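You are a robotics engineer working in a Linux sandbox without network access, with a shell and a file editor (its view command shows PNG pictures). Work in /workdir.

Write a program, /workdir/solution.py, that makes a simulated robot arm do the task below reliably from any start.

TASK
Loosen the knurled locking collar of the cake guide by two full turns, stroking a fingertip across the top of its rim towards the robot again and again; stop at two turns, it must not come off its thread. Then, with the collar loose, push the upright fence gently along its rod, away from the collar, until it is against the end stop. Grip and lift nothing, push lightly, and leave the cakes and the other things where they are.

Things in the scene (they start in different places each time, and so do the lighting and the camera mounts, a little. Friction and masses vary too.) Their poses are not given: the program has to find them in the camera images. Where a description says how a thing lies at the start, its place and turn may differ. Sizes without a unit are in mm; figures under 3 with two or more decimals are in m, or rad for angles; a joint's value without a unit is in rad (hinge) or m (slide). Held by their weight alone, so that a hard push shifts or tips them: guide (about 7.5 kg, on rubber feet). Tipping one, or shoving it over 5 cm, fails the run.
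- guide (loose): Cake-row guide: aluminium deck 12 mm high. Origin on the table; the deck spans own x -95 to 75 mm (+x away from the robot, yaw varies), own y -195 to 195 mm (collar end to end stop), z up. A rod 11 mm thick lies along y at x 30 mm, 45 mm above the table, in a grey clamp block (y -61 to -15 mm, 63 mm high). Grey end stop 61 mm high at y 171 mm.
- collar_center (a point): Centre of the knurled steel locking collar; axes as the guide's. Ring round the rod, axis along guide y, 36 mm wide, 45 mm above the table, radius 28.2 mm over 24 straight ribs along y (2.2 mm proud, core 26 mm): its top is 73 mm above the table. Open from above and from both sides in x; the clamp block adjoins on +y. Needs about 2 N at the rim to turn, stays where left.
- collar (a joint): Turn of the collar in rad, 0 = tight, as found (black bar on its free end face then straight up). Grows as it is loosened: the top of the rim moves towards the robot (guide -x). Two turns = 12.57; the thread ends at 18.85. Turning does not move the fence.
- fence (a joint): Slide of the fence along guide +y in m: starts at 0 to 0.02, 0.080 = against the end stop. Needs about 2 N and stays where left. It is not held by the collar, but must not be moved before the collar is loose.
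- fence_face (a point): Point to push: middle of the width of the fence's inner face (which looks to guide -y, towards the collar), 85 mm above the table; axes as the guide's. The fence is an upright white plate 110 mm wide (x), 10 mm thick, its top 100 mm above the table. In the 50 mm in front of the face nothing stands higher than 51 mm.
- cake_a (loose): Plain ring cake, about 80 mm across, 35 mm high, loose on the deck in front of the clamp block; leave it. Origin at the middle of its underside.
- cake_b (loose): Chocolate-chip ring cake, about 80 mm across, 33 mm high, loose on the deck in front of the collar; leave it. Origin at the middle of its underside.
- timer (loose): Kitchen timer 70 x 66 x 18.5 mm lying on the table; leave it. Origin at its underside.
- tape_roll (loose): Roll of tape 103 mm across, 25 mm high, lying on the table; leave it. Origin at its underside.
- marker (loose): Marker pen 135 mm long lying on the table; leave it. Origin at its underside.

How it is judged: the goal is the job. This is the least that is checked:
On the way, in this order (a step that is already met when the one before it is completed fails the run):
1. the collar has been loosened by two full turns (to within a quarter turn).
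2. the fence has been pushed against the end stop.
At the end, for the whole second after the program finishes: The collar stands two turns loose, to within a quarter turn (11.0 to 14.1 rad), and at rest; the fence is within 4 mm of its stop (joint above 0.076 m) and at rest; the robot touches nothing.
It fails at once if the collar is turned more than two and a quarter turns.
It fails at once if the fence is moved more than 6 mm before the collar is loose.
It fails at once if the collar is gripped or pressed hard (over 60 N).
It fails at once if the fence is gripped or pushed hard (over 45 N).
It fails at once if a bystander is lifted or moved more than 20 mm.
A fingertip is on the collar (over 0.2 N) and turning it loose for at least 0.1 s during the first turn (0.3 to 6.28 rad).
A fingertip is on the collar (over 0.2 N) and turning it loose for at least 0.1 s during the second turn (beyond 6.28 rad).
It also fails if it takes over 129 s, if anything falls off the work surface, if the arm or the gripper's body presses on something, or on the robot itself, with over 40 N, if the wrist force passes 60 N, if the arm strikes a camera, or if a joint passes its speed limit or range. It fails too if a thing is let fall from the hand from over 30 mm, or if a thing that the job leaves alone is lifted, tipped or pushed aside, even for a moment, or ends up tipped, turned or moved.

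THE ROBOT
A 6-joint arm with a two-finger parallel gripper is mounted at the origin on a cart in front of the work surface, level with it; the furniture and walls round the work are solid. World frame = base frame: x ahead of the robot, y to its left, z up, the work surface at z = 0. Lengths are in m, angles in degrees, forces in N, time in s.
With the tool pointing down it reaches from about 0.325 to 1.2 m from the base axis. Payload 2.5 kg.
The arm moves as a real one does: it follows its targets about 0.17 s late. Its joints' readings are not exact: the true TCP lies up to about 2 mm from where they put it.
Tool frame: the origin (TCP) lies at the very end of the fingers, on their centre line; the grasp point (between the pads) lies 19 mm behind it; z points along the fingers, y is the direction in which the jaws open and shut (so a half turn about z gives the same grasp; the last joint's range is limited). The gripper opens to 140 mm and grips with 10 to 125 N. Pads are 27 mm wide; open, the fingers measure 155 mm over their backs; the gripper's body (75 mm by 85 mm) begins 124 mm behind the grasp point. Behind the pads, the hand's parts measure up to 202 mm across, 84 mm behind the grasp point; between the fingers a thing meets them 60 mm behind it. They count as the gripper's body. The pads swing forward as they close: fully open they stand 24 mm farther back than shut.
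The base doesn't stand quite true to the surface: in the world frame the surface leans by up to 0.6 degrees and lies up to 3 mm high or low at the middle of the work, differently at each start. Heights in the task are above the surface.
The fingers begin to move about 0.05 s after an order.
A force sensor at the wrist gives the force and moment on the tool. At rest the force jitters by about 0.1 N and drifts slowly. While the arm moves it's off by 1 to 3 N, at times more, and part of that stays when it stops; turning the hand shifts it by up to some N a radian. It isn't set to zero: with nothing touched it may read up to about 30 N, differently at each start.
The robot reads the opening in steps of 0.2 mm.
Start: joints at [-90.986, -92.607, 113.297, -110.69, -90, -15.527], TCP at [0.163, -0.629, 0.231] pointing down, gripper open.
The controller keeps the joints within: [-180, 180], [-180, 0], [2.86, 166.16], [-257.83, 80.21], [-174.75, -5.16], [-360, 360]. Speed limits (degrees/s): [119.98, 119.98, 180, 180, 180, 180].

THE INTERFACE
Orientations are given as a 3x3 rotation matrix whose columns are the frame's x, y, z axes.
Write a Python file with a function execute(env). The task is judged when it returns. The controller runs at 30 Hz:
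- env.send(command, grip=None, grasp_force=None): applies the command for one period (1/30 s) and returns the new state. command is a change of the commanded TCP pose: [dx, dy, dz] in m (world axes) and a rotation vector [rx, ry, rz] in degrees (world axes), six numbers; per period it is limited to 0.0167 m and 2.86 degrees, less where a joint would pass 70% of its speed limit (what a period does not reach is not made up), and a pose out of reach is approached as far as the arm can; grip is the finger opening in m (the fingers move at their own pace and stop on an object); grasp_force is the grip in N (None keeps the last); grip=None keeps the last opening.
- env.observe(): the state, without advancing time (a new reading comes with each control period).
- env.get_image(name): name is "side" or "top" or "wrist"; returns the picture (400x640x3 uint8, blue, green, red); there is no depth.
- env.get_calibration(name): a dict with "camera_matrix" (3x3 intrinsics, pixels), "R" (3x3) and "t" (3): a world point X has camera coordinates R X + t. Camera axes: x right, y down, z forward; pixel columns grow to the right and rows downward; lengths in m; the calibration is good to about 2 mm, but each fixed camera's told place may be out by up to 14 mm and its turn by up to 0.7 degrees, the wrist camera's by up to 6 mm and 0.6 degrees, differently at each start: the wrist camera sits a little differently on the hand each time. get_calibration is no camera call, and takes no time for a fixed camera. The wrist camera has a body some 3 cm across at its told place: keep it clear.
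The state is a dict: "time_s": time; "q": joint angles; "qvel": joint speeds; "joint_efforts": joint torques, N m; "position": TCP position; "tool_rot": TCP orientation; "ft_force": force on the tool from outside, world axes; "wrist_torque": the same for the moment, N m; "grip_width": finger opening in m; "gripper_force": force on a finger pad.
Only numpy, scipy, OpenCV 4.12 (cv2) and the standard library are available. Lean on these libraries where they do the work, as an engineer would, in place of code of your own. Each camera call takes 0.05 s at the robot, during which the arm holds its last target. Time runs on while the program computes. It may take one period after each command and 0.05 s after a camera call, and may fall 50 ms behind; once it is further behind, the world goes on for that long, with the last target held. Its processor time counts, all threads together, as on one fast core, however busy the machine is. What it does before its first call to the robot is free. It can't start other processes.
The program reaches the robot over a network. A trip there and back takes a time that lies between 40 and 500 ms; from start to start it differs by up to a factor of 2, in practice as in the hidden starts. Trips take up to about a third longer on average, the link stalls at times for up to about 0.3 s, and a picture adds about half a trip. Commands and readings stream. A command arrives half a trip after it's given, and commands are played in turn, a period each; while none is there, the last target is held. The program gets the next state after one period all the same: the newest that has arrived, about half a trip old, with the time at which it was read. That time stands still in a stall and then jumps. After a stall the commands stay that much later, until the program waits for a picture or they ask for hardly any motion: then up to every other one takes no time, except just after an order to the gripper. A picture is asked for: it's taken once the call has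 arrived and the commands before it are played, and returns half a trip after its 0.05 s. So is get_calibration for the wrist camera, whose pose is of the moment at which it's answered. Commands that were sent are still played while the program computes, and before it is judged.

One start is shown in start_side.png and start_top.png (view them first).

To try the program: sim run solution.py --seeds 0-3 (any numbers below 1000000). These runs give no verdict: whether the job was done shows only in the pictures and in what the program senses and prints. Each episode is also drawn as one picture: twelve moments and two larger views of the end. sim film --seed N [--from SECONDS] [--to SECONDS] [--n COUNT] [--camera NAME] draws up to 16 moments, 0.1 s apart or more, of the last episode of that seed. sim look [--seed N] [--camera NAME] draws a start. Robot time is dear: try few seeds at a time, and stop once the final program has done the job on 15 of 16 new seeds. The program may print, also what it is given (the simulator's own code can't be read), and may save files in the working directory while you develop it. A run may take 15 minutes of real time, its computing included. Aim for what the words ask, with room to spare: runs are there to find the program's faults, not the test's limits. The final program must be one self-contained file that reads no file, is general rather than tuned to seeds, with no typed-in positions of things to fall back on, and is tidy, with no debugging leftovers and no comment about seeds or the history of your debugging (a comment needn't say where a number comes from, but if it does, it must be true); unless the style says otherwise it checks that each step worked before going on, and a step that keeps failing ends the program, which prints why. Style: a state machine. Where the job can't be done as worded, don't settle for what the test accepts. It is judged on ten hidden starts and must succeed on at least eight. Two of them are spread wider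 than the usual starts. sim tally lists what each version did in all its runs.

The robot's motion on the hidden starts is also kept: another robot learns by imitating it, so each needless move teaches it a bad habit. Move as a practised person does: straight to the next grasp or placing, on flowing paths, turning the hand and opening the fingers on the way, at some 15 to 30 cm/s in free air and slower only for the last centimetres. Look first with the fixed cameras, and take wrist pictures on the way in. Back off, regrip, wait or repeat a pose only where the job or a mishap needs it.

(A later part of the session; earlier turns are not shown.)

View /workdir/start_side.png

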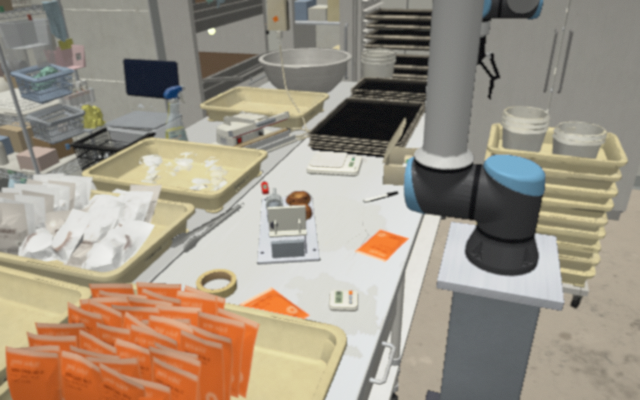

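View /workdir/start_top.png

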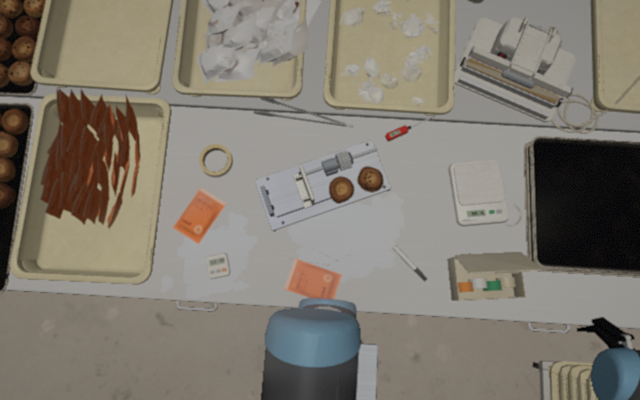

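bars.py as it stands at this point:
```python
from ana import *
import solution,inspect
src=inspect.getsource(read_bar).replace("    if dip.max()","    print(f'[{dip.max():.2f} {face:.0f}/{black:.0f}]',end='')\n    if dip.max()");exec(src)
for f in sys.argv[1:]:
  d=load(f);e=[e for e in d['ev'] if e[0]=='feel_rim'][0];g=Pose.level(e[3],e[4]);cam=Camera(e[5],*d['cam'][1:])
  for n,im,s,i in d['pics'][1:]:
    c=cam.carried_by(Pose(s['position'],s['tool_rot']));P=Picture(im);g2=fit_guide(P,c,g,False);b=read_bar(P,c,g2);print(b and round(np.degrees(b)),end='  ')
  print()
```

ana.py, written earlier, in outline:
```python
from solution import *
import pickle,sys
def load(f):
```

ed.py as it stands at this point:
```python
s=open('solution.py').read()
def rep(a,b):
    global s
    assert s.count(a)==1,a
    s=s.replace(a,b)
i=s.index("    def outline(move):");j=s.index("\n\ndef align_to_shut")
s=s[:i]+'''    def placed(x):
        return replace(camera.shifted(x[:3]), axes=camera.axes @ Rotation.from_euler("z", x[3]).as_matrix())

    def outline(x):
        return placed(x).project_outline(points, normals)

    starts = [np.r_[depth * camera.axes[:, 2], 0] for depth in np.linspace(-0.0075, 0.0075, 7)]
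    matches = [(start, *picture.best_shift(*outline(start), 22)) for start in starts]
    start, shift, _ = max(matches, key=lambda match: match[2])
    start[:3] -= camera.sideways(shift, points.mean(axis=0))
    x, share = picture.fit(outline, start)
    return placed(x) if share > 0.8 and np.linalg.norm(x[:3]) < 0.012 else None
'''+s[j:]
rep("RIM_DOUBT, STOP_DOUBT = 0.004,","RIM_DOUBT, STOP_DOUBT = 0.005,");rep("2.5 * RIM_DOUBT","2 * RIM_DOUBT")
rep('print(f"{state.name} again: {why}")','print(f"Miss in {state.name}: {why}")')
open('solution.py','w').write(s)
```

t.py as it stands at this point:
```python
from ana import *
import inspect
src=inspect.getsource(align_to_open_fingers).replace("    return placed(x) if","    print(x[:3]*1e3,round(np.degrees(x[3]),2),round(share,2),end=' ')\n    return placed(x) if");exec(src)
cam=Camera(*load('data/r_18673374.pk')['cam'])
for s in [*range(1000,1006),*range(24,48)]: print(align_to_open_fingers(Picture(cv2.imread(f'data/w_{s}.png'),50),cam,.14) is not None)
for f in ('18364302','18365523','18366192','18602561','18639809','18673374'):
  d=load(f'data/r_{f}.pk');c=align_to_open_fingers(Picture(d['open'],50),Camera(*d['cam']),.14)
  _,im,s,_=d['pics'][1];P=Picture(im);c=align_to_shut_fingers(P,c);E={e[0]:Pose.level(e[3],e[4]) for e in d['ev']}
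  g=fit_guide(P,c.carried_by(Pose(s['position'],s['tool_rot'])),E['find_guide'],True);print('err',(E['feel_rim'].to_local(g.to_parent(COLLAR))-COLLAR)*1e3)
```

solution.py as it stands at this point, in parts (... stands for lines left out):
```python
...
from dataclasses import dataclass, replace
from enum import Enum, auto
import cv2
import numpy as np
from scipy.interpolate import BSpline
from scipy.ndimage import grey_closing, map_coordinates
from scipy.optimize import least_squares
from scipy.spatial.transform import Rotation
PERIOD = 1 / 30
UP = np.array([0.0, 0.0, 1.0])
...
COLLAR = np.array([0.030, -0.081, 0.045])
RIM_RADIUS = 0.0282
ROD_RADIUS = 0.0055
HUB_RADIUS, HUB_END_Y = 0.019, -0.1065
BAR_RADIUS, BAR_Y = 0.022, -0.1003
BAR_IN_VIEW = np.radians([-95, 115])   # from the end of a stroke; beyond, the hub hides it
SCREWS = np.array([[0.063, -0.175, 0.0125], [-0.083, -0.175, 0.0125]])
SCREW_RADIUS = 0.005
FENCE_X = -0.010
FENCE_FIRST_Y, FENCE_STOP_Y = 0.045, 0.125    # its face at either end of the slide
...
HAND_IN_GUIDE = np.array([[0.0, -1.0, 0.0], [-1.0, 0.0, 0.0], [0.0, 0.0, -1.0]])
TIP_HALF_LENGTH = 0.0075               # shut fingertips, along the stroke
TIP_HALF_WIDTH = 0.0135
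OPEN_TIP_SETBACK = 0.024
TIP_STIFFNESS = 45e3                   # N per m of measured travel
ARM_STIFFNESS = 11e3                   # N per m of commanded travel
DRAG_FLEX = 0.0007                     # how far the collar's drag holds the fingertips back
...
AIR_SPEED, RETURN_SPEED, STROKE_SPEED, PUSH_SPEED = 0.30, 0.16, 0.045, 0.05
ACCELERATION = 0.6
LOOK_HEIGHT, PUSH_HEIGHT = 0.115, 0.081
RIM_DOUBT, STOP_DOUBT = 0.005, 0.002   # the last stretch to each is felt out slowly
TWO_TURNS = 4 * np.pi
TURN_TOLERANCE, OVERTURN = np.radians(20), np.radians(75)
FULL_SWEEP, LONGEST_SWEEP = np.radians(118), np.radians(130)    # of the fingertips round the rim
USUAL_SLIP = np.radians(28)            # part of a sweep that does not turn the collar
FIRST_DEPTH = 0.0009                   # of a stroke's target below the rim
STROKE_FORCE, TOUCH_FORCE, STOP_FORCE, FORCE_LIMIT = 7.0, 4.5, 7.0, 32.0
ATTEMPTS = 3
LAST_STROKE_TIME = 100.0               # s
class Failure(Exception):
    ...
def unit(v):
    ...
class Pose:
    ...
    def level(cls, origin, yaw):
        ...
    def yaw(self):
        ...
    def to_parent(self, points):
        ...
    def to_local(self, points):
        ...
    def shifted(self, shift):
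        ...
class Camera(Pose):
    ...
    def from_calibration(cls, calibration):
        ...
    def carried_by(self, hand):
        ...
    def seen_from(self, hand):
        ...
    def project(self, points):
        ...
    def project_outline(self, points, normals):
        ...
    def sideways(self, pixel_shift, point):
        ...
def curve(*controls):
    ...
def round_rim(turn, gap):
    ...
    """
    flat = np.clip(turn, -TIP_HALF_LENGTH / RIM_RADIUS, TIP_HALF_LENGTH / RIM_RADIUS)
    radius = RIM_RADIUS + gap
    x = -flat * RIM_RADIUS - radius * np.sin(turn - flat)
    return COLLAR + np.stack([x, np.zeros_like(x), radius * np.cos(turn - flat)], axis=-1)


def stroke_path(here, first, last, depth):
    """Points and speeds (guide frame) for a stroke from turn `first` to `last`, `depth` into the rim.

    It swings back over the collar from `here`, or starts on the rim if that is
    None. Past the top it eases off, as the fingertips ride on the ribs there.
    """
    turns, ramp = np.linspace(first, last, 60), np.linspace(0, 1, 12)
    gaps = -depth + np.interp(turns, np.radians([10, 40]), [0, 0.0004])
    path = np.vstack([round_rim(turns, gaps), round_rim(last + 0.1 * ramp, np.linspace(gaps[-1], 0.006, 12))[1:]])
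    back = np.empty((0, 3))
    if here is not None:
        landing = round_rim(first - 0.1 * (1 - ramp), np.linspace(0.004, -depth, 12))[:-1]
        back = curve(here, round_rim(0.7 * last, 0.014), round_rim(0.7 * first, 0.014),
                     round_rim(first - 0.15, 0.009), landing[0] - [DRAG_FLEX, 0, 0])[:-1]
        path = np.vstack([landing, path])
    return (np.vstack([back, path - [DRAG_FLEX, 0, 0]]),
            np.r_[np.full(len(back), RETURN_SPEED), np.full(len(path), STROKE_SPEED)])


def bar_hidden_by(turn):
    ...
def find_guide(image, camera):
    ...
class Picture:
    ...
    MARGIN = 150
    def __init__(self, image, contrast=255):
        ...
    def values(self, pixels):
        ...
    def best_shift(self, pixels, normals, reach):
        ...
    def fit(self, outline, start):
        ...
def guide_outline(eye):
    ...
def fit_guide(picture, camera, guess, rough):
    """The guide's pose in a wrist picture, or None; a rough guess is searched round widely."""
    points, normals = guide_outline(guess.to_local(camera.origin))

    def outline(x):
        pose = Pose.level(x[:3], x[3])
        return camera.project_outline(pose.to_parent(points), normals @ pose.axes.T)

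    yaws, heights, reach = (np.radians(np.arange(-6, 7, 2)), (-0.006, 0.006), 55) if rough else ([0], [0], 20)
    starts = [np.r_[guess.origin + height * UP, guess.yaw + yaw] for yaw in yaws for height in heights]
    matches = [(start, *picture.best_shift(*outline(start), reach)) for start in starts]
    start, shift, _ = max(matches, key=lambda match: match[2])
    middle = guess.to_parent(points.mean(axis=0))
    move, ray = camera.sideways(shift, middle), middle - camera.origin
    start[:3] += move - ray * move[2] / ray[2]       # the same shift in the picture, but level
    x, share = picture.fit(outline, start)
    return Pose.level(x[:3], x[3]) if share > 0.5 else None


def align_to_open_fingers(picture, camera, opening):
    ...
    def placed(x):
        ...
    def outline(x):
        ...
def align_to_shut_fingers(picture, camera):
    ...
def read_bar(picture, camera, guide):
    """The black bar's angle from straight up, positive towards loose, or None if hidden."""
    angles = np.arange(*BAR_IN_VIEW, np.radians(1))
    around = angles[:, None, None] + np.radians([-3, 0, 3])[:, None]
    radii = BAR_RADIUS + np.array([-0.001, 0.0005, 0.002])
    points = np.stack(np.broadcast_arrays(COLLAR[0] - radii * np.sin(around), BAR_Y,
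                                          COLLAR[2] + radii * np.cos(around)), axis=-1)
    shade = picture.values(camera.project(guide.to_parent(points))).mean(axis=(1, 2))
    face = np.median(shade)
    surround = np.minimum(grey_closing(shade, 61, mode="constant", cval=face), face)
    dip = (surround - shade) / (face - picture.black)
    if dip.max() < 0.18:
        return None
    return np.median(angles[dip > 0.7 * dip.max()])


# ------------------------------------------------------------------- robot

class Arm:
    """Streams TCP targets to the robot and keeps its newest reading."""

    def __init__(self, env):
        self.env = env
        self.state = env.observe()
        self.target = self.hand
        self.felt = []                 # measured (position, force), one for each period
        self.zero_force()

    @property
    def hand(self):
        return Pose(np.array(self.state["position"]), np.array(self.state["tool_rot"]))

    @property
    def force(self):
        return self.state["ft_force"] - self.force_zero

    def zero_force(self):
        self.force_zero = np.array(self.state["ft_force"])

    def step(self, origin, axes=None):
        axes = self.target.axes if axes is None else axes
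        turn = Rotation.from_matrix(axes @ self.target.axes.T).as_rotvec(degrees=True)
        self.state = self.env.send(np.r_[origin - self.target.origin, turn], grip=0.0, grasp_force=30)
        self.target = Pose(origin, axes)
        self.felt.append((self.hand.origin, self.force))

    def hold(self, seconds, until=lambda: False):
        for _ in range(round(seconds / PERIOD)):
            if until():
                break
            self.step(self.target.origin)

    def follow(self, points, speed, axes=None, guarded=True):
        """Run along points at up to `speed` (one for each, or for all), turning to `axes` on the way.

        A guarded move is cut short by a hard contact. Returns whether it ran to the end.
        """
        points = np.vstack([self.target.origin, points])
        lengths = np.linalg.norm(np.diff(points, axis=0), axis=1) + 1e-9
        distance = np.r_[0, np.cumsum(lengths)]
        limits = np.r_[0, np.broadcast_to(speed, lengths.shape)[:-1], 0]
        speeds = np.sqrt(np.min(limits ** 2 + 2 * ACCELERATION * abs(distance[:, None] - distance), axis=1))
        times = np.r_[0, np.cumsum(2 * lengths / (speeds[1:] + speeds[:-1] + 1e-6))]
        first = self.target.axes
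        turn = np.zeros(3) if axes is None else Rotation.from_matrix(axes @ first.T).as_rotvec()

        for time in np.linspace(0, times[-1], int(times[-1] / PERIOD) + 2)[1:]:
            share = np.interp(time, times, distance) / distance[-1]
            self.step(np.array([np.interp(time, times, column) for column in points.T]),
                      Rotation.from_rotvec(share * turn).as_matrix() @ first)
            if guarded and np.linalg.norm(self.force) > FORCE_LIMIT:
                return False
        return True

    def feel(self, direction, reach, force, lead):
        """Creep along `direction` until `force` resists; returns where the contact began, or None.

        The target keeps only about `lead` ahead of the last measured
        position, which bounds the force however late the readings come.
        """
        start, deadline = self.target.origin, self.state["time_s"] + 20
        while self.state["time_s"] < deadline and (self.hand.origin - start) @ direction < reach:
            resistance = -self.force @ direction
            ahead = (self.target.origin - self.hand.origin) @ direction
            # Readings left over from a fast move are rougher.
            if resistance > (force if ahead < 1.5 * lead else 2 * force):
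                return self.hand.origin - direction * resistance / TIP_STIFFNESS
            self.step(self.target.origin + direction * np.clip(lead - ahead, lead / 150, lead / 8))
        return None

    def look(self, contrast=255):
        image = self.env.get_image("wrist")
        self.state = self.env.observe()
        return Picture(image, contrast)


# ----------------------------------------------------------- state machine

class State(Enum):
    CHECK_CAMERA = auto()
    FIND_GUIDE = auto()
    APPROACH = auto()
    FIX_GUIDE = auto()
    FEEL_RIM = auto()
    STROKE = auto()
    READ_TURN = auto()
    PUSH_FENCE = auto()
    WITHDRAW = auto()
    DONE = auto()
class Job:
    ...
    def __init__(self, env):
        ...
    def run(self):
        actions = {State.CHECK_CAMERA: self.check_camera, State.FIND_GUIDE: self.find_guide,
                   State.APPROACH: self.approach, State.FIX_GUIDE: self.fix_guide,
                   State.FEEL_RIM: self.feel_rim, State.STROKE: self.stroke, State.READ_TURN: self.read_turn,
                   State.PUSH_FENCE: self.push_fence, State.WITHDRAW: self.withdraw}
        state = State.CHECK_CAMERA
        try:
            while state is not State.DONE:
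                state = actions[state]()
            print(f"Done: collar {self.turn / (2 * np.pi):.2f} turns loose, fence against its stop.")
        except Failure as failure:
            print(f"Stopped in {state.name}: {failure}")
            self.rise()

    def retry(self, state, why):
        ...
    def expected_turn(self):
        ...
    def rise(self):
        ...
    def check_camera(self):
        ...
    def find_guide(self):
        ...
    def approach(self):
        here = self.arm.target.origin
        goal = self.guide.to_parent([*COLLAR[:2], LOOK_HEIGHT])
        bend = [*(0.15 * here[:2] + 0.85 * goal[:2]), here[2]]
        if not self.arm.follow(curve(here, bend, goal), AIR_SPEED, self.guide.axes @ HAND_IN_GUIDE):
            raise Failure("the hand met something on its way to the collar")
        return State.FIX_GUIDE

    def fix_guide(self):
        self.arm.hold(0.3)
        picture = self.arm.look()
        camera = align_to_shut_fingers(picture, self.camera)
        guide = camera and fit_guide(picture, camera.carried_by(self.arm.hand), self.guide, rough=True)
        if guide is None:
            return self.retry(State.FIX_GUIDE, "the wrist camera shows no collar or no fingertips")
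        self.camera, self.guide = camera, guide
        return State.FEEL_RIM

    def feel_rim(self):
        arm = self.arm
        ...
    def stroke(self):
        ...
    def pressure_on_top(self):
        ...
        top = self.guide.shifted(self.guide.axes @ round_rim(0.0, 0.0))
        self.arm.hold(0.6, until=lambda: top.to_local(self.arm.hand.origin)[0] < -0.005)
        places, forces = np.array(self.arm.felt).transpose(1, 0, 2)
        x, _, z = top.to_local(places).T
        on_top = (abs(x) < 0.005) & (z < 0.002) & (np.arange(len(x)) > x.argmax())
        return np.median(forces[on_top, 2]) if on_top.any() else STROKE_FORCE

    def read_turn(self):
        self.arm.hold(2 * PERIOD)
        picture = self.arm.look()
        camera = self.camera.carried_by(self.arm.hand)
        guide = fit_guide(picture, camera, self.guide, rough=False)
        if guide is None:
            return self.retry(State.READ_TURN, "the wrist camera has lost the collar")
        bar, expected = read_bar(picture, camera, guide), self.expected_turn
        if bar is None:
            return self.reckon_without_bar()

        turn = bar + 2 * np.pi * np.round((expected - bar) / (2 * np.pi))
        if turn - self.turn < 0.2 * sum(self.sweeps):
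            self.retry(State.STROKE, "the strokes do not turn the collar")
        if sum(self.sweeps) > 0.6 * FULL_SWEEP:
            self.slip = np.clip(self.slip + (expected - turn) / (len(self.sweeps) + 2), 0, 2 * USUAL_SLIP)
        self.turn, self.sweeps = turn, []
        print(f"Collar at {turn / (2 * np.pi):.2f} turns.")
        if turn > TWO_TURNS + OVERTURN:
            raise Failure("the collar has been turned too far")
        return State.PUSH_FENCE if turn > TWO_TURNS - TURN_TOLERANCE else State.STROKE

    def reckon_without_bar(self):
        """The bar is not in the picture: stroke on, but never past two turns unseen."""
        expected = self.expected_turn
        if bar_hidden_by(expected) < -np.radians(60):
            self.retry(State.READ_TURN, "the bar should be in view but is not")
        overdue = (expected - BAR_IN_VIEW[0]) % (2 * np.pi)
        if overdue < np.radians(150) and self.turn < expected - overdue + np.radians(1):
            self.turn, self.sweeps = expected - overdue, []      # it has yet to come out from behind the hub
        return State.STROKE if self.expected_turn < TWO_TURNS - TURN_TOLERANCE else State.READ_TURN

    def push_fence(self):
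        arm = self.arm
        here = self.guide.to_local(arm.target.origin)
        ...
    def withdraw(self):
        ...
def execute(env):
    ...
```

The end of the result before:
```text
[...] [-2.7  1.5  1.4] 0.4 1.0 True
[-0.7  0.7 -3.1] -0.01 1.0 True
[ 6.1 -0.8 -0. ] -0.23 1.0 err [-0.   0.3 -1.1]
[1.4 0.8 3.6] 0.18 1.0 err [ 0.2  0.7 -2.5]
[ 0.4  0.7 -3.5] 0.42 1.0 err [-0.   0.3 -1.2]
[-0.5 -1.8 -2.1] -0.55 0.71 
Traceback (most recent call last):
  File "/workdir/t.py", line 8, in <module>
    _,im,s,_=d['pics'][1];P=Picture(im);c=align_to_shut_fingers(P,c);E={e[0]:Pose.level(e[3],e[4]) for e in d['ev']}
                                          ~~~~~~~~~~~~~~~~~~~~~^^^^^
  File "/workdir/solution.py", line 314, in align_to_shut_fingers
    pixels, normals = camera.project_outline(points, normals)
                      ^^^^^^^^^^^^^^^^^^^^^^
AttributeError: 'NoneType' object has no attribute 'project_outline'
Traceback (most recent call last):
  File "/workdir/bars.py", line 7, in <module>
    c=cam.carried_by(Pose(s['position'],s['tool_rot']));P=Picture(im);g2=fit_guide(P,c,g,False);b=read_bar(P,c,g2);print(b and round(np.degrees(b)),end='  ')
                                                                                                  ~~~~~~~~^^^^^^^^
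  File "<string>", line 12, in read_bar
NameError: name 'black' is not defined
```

```bash
cd /workdir; sed -i 's/{black:/{picture.black:/' bars.py; python3 bars.py data/r_505207.pk data/r_18366192.pk; sim run solution.py --seeds 2000-2007 | grep -v drawn | tr '\n' ' ' | sed 's/seed /\nseed /g;s/Collar at//g;s/ turns\.//g;s/(forces[^)]*)//g;s/  */ /g'
```

```text
[0.41 95/14]1  [0.56 92/14]49  [0.25 92/14]114  [0.04 93/14]None  [0.56 91/14]-76  [0.59 93/14]11  [0.42 92/14]98  [0.04 92/14]None  
[0.37 90/22]1  [0.50 91/26]50  [0.39 90/25]-73  [0.46 90/25]17  [0.34 90/26]103  [0.38 90/26]-72  [0.37 91/25]6  

seed 2000: ran (37.4 s, 0.08 s of it while the program computed) peaks : {'wrist_N': 16.76, 'joint_speed': 0.28} printed: Miss in READ_TURN: the bar should be in view but is not 0.88 Miss in READ_TURN: the bar should be in view but is not 2.04 Done: collar 2.04 turns loose, fence against its stop. 
seed 2001: ran (39.21 s, 0.09 s of it while the program computed) peaks : {'wrist_N': 17.92, 'joint_speed': 0.25} printed: 0.13 0.75 0.96 1.16 1.83 2.01 Done: collar 2.01 turns loose, fence against its stop. 
seed 2002: ran (34.94 s, 0.08 s of it while the program computed) peaks : {'wrist_N': 17.17, 'joint_speed': 0.28} printed: 0.13 0.87 1.10 1.79 2.01 Done: collar 2.01 turns loose, fence against its stop. 
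seed 2003: ran (35.81 s, 0.07 s of it while the program computed) peaks : {'wrist_N': 15.03, 'joint_speed': 0.25} printed: 0.13 0.83 1.04 1.80 2.01 Done: collar 2.01 turns loose, fence against its stop. 
seed 2004: ran (35.67 s, 0.08 s of it while the program computed) peaks : {'wrist_N': 16.28, 'joint_speed': 0.25} printed: 0.13 0.83 1.07 1.82 2.00 Done: collar 2.00 turns loose, fence against its stop. 
seed 2005: ran (39.89 s, 0.08 s of it while the program computed) peaks : {'wrist_N': 18.16, 'joint_speed': 0.29} printed: 0.12 0.77 0.97 1.15 1.76 1.97 Done: collar 1.97 turns loose, fence against its stop. 
seed 2006: ran (37.65 s, 0.09 s of it while the program computed) peaks : {'wrist_N': 17.1, 'joint_speed': 0.27} printed: 0.13 0.87 1.10 1.77 2.03 Done: collar 2.03 turns loose, fence against its stop. 
seed 2007: ran (38.95 s, 0.09 s of it while the program computed) peaks : {'wrist_N': 16.99, 'joint_speed': 0.26} printed: 0.10 0.78 1.04 1.79 2.02 Done: collar 2.02 turns loose, fence against its stop. 8 run
```

```bash
cd /workdir; sed -i 's/def send/def send/' dbg_tail.py; cat solution.py dbg_tail.py > dbg.py; sim run dbg.py --seeds 2000 | tee out.txt; F=$(grep -o '/workdir/data/r_.*pk' out.txt); python3 bars.py $F; python3 det.py $F | head -8
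```

View /workdir/m.png

```text
seed 2000: ran (35.88 s, 0.09 s of it while the program computed)
  peaks (forces smoothed over 0.04 s; joint_speed as a share of its limit): {'wrist_N': 16.86, 'joint_speed': 0.28}
  printed:
    Miss in READ_TURN: the bar should be in view but is not
    Collar at 0.88 turns.
    Collar at 2.01 turns.
    Done: collar 2.01 turns loose, fence against its stop.
    /workdir/data/r_19000869.pk
seed 2000 drawn, picture: /workdir/pics/film_24_2000.png
1 run
[0.13 120/27]None  [0.07 95/29]None  [0.09 98/29]None  [0.25 97/29]-42  [0.10 96/30]None  [0.09 97/30]None  [0.40 98/30]3  
Traceback (most recent call last):
  File "/workdir/det.py", line 6, in <module>
    print(round(s['time_s'],2),(g.to_local(s['position'])-COLLAR)*1e3,(g.to_local(d['C'][i-1])-COLLAR)*1e3,g.to_local(g2.origin)*1e3,round(np.degrees(g2.yaw-g.yaw),2),(align_to_fingertips(P,cam).origin-cam.origin)*1e3)
                                                                                                                                                                        ^^^^^^^^^^^^^^^^^^^
NameError: name 'align_to_fingertips' is not defined
```

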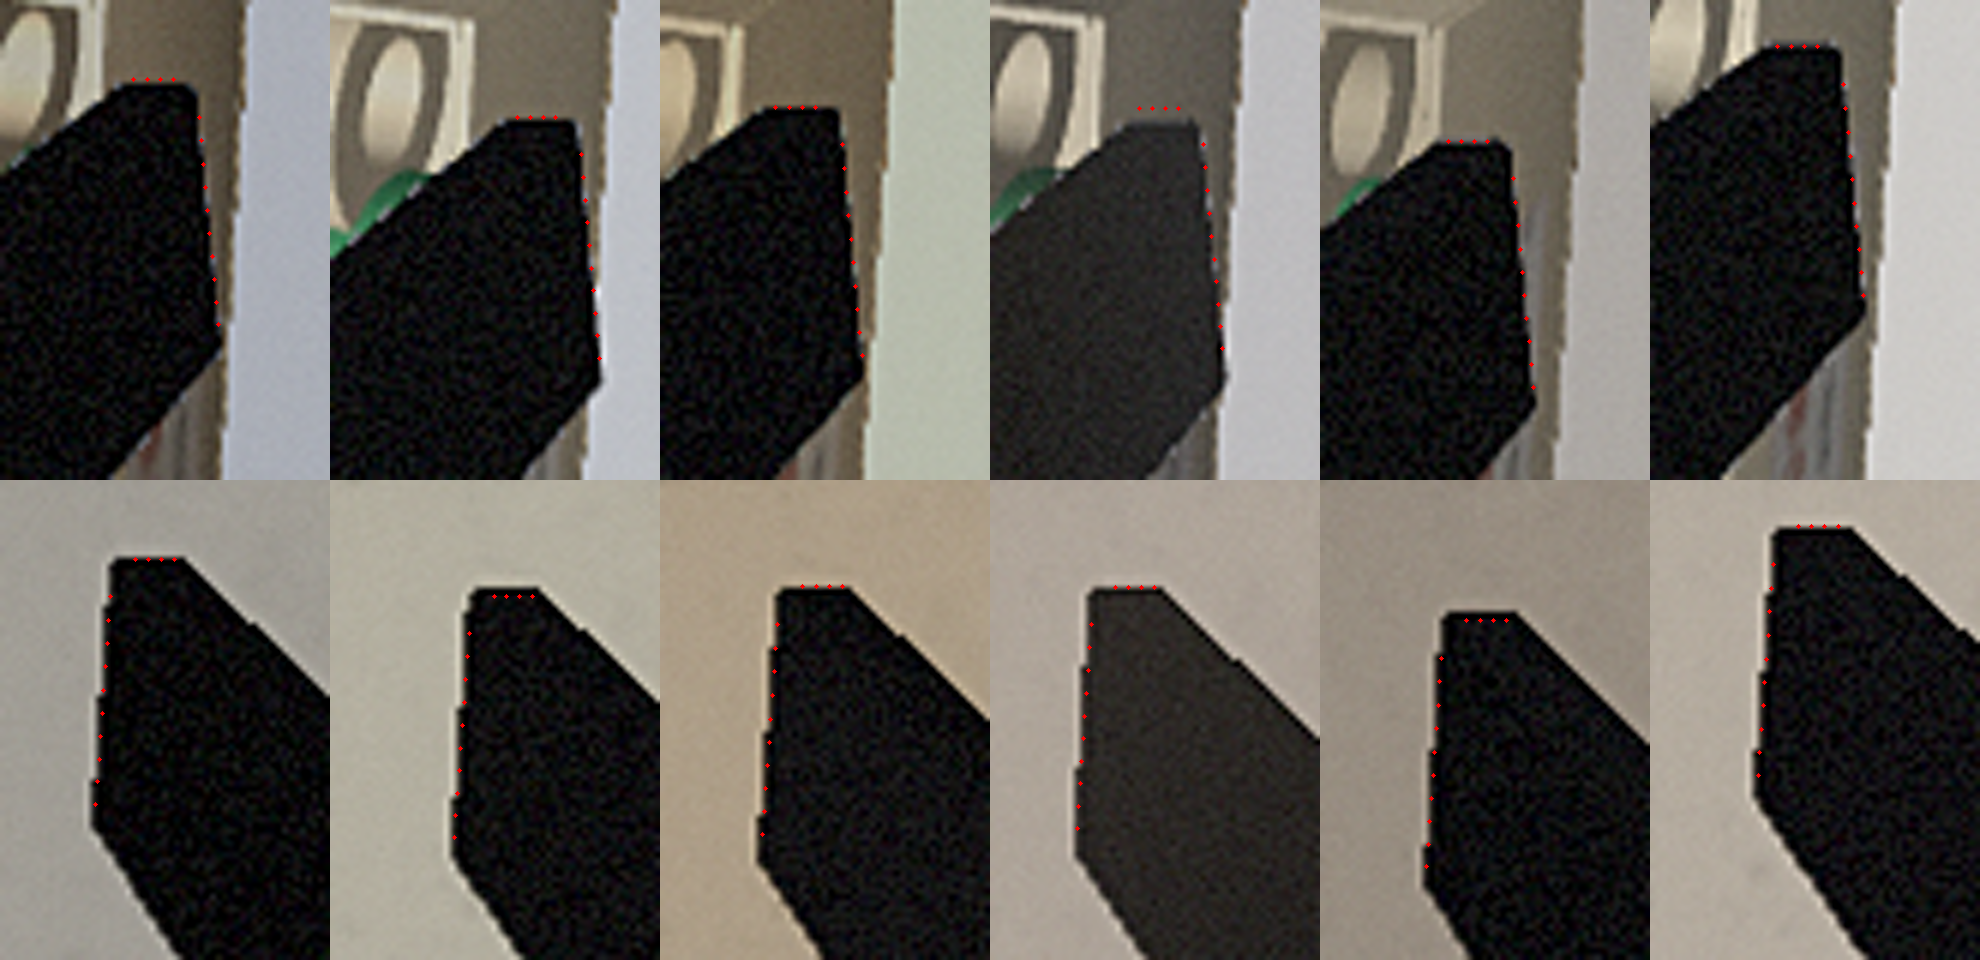

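```bash
cd /workdir; sed -i 's/align_to_fingertips/align_to_shut_fingers/' det.py; python3 det.py data/r_19000869.pk > o2.txt; head -8 o2.txt
```

View /workdir/m.png

```text
4.73 [ 4.5  3.2 68.3] [ 4.6  3.2 68.3] [0.3 0.1 0.1] -0.22 [-0.1  0.1 -0. ]
9.8 [-33.7   0.   22.1] [-34.2   0.   22.2] [-2.5 -0.   0.4] -0.15 [-0.   0.1 -0. ]
15.02 [-33.4   0.   23.1] [-33.4  -0.   23.1] [-0.5 -0.   0. ] -0.16 [-0.   0.1 -0. ]
17.76 [-33.   0.  23.] [-33.4  -0.   23.1] [-2.4 -0.   0.4] -0.16 [-0.   0.1 -0. ]
20.59 [-34.7   0.   20.8] [-35.3  -0.   20.9] [-2.4 -0.   0.3] -0.17 [-0.1  0.1 -0. ]
25.9 [-34.8  -0.   20.8] [-35.3  -0.   20.9] [-2.5 -0.1  0.2] -0.17 [-0.   0.1 -0. ]
28.77 [-34.7   0.   20.8] [-35.3  -0.   20.9] [-2.4 -0.   0.2] -0.16 [-0.   0.1 -0. ]
28.8 [ -5.3 -81.   66.4] [ -4.9 -81.   65.8] [ 0.2  0.2 -0.2]
```

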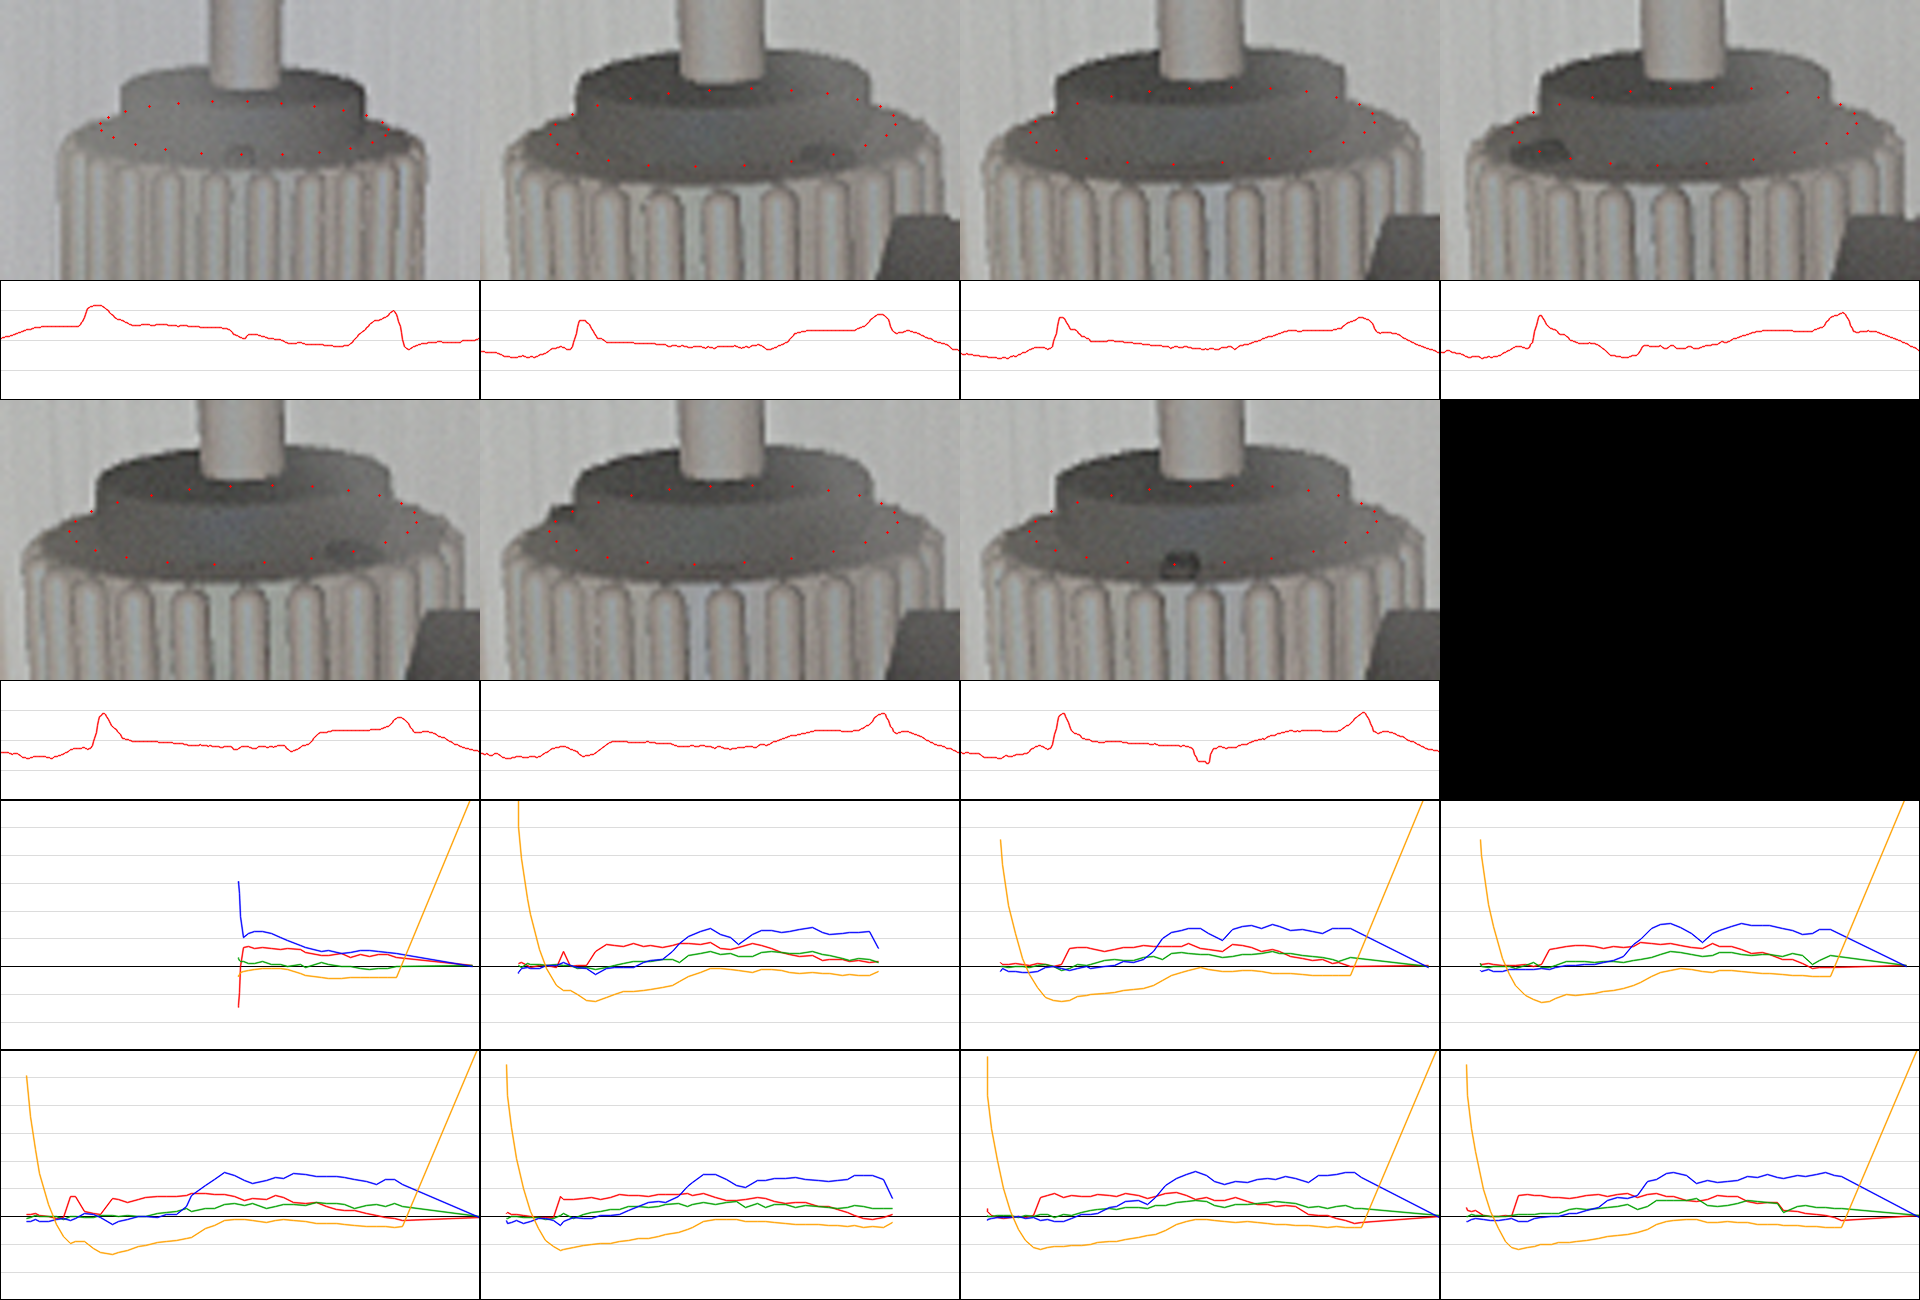

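```bash
cd /workdir; python3 -c "
from ana import *
d=load('data/r_19000869.pk')
a=np.hstack([d['open'],d['pics'][1][1],d['pics'][2][1]])
ims=[cv2.resize(cv2.imread(f'data/w_{s}.png'),(320,200),interpolation=cv2.INTER_AREA) for s in [*range(1000,1006),*range(24,48)]]
cv2.imwrite('m.png',np.vstack([a]+[np.hstack(ims[i*6:i*6+6]) for i in range(5)]))"
```

View /workdir/m.png

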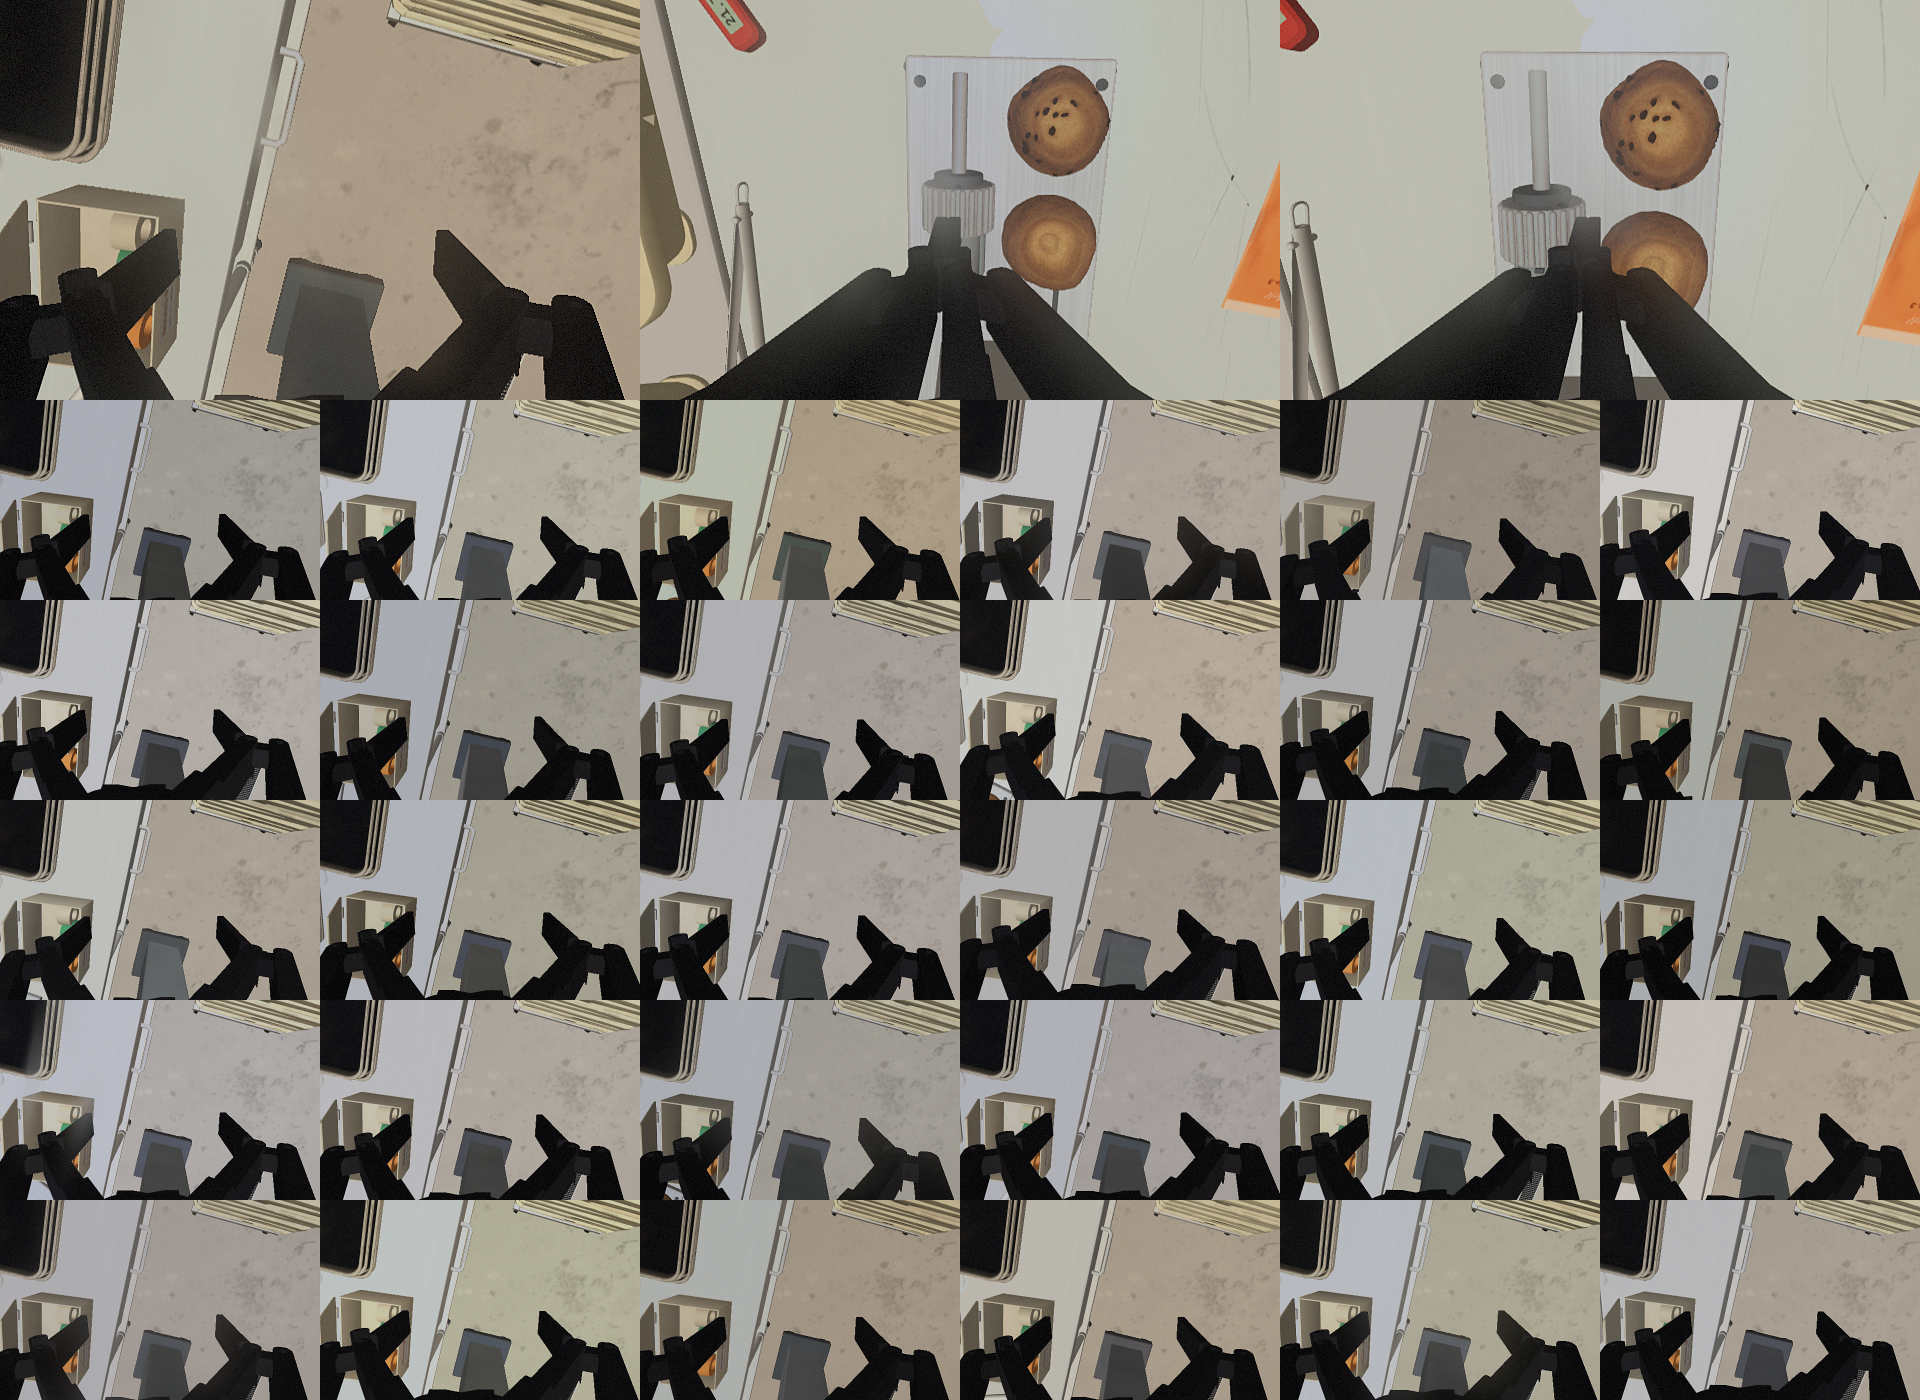

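```bash
cd /workdir; cat > ed.py <<'E'
s=open('solution.py').read()
def rep(a,b):
    global s
    assert s.count(a)==1,a
    s=s.replace(a,b)
def block(a,b,new):
    global s
    i=s.index(a);j=s.index(b,i);s=s[:i]+new+s[j:]
rep('''def stroke_path(here''','''def swing_back(here, first, last, end):
    """Points (guide frame) from `here`, over what is left of the rim between two turns, to `end`."""
    crest = [point for point in round_rim(0.7 * np.array([last, first]), 0.014) if point[0] > here[0]]
    return curve(here, *crest, round_rim(first - 0.15, 0.009), end)


def stroke_path(here''')
block("        back = curve(here","        path = np.vstack([landing","        back = swing_back(here, first, last, landing[0] - [DRAG_FLEX, 0, 0])[:-1]\n")
rep("    angles = np.arange(*BAR_IN_VIEW, np.radians(1))\n",'''    eye = guide.to_local(camera.origin) - COLLAR
    angles = np.arctan2(-eye[0], eye[2]) + np.arange(-0.5, 0.5, 1 / 210) * np.ptp(BAR_IN_VIEW)
''')
rep("    READ_TURN = auto()\n","    READ_TURN = auto()\n    READ_FROM_FAR_SIDE = auto()\n")
rep("State.STROKE: self.stroke, State.READ_TURN: self.read_turn,\n","State.STROKE: self.stroke,\n                   State.READ_TURN: self.read_turn, State.READ_FROM_FAR_SIDE: self.read_from_far_side,\n")
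rep('''    def fix_guide(self):
        self.arm.hold(0.3)
''','''    def fix_guide(self):
        if self.misses[State.FIX_GUIDE]:
            # A hazy patch stays put in the picture, so look again from somewhere else.
            here = self.arm.target.origin
            self.arm.follow(np.linspace(here, here + self.guide.axes @ [-0.035, 0, 0.005], 20), RETURN_SPEED)
        self.arm.hold(0.3)
''')
block("    def read_turn(self):","        turn = bar +",'''    def read_turn(self):
        bar = self.look_for_bar()
        if bar is not None:
            return self.count_turn(bar)
        if bar_hidden_by(self.expected_turn) < -np.radians(30):
            return State.READ_FROM_FAR_SIDE
        return self.reckon_without_bar()

    def read_from_far_side(self):
        """The bar should have been in view: look again from where the next stroke begins."""
        half = FULL_SWEEP / 2
        path = swing_back(self.guide.to_local(self.arm.target.origin), -half, half, round_rim(-half - 0.15, 0.008))
        self.arm.follow(self.guide.to_parent(path), RETURN_SPEED)
        self.arm.hold(0.2)
        bar = self.look_for_bar()
        if bar is not None:
            return self.count_turn(bar)
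        self.retry(State.READ_TURN, "the bar should be in view but is not")
        return self.reckon_without_bar()

    def look_for_bar(self):
        self.arm.hold(2 * PERIOD)
        picture = self.arm.look()
        camera = self.camera.carried_by(self.arm.hand)
        guide = fit_guide(picture, camera, self.guide, rough=False)
        return guide and read_bar(picture, camera, guide)

    def count_turn(self, bar):
        expected = self.expected_turn
''')
rep('''        if bar_hidden_by(expected) < -np.radians(60):
            self.retry(State.READ_TURN, "the bar should be in view but is not")
''','')
rep('''        return State.STROKE if self.expected_turn < TWO_TURNS - TURN_TOLERANCE else State.READ_TURN
''','''        if self.expected_turn > TWO_TURNS - TURN_TOLERANCE:
            raise Failure("the collar should be loose, but its bar cannot be seen")
        return State.STROKE
''')
rep("if overdue < np.radians(150) and","if overdue < np.radians(110) and")
rep("x[3]) if share > 0.5 else","x[3]) if share > 0.4 else")
rep("        print(f\"Collar at {turn / (2 * np.pi):.2f} turns.\")","        print(f\"Collar at {turn / (2 * np.pi):.2f} turns.\")")
rep("        half = FULL_SWEEP / 2\n        path = swing","        print(\"The bar is not clear: looking from the far side.\")\n        half = FULL_SWEEP / 2\n        path = swing")
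open('solution.py','w').write(s)
E
python3 ed.py; cat > t.py <<'E'
from ana import *
import glob
rng=np.random.default_rng(0);Y,X=np.mgrid[:400,:640]
def haze(im):
    a=(rng.uniform(.4,.75)*np.exp(-(((X-rng.uniform(220,380))/rng.uniform(35,90))**4+((Y-rng.uniform(120,240))/rng.uniform(50,120))**4)))[...,None]
    b=cv2.resize(cv2.GaussianBlur(cv2.resize(im,(80,50),interpolation=cv2.INTER_AREA),(0,0),6),(640,400))
    return np.clip((1-a)*im+a*b+rng.normal(0,2,im.shape),0,255).astype(np.uint8)
for f in sorted(glob.glob('data/r_*.pk')):
  d=load(f);e=[e for e in d['ev'] if e[0]=='fix_guide'][0];g=Pose.level(e[3],e[4]);cam=Camera(e[5],*d['cam'][1:])
  n,im,s,i=d['pics'][1];H=Pose(s['position'],s['tool_rot']);errs=[]
  for k in range(25):
    P=Picture(haze(im));q=Pose.level(g.origin+rng.uniform(-1,1,3)*[.02,.02,.005],g.yaw+rng.uniform(-.07,.07))
    c=align_to_shut_fingers(P,cam.shifted(rng.uniform(-1,1,3)*[.002,.002,0]));r=c and fit_guide(P,c.carried_by(H),q,True)
    errs.append([np.nan]*3 if r is None else (g.to_local(r.to_parent(COLLAR))-COLLAR)*1e3)
  errs=np.array(errs);st=[0,0,0];bad=[]
  for n,im,s,i in d['pics'][2:]:
    c=cam.carried_by(Pose(s['position'],s['tool_rot']))
    def rd(im):
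        P=Picture(im);g2=fit_guide(P,c,g,False);return g2 and read_bar(P,c,g2)
    b0=rd(im)
    for k in range(10):
        b=rd(haze(im))
        if b is None: st[1]+=b0 is not None
        elif b0 is not None and abs(b-b0)<.3: st[0]+=1
        else: st[2]+=1;bad.append((b0 and round(np.degrees(b0)),round(np.degrees(b))))
  print(f,'none',np.isnan(errs[:,0]).sum(),np.nanmax(abs(errs),0),'bar ok/miss/wrong',st,bad)
E
python3 t.py
```

```text
data/r_18364302.pk none 0 [0.4 0.2 0.5] bar ok/miss/wrong [47, 12, 1] [(30, -59)]
data/r_18365523.pk none 0 [0.2 0.1 0.6] bar ok/miss/wrong [43, 17, 0] []
data/r_18366192.pk none 0 [0.3 0.1 0.6] bar ok/miss/wrong [32, 27, 1] [(16, -63)]
data/r_18602561.pk none 0 [0.3 0.7 0.5] bar ok/miss/wrong [36, 14, 0] []
data/r_18639809.pk none 0 [0.5 0.6 0.9] bar ok/miss/wrong [46, 13, 1] [(86, -56)]
data/r_18673374.pk none 0 [0.2 0.1 0.5] bar ok/miss/wrong [52, 8, 0] []
data/r_19000869.pk none 0 [0.2 0.6 0.5] bar ok/miss/wrong [17, 3, 0] []
data/r_505207.pk none 0 [0.5 0.2 0.5] bar ok/miss/wrong [28, 22, 0] []
```

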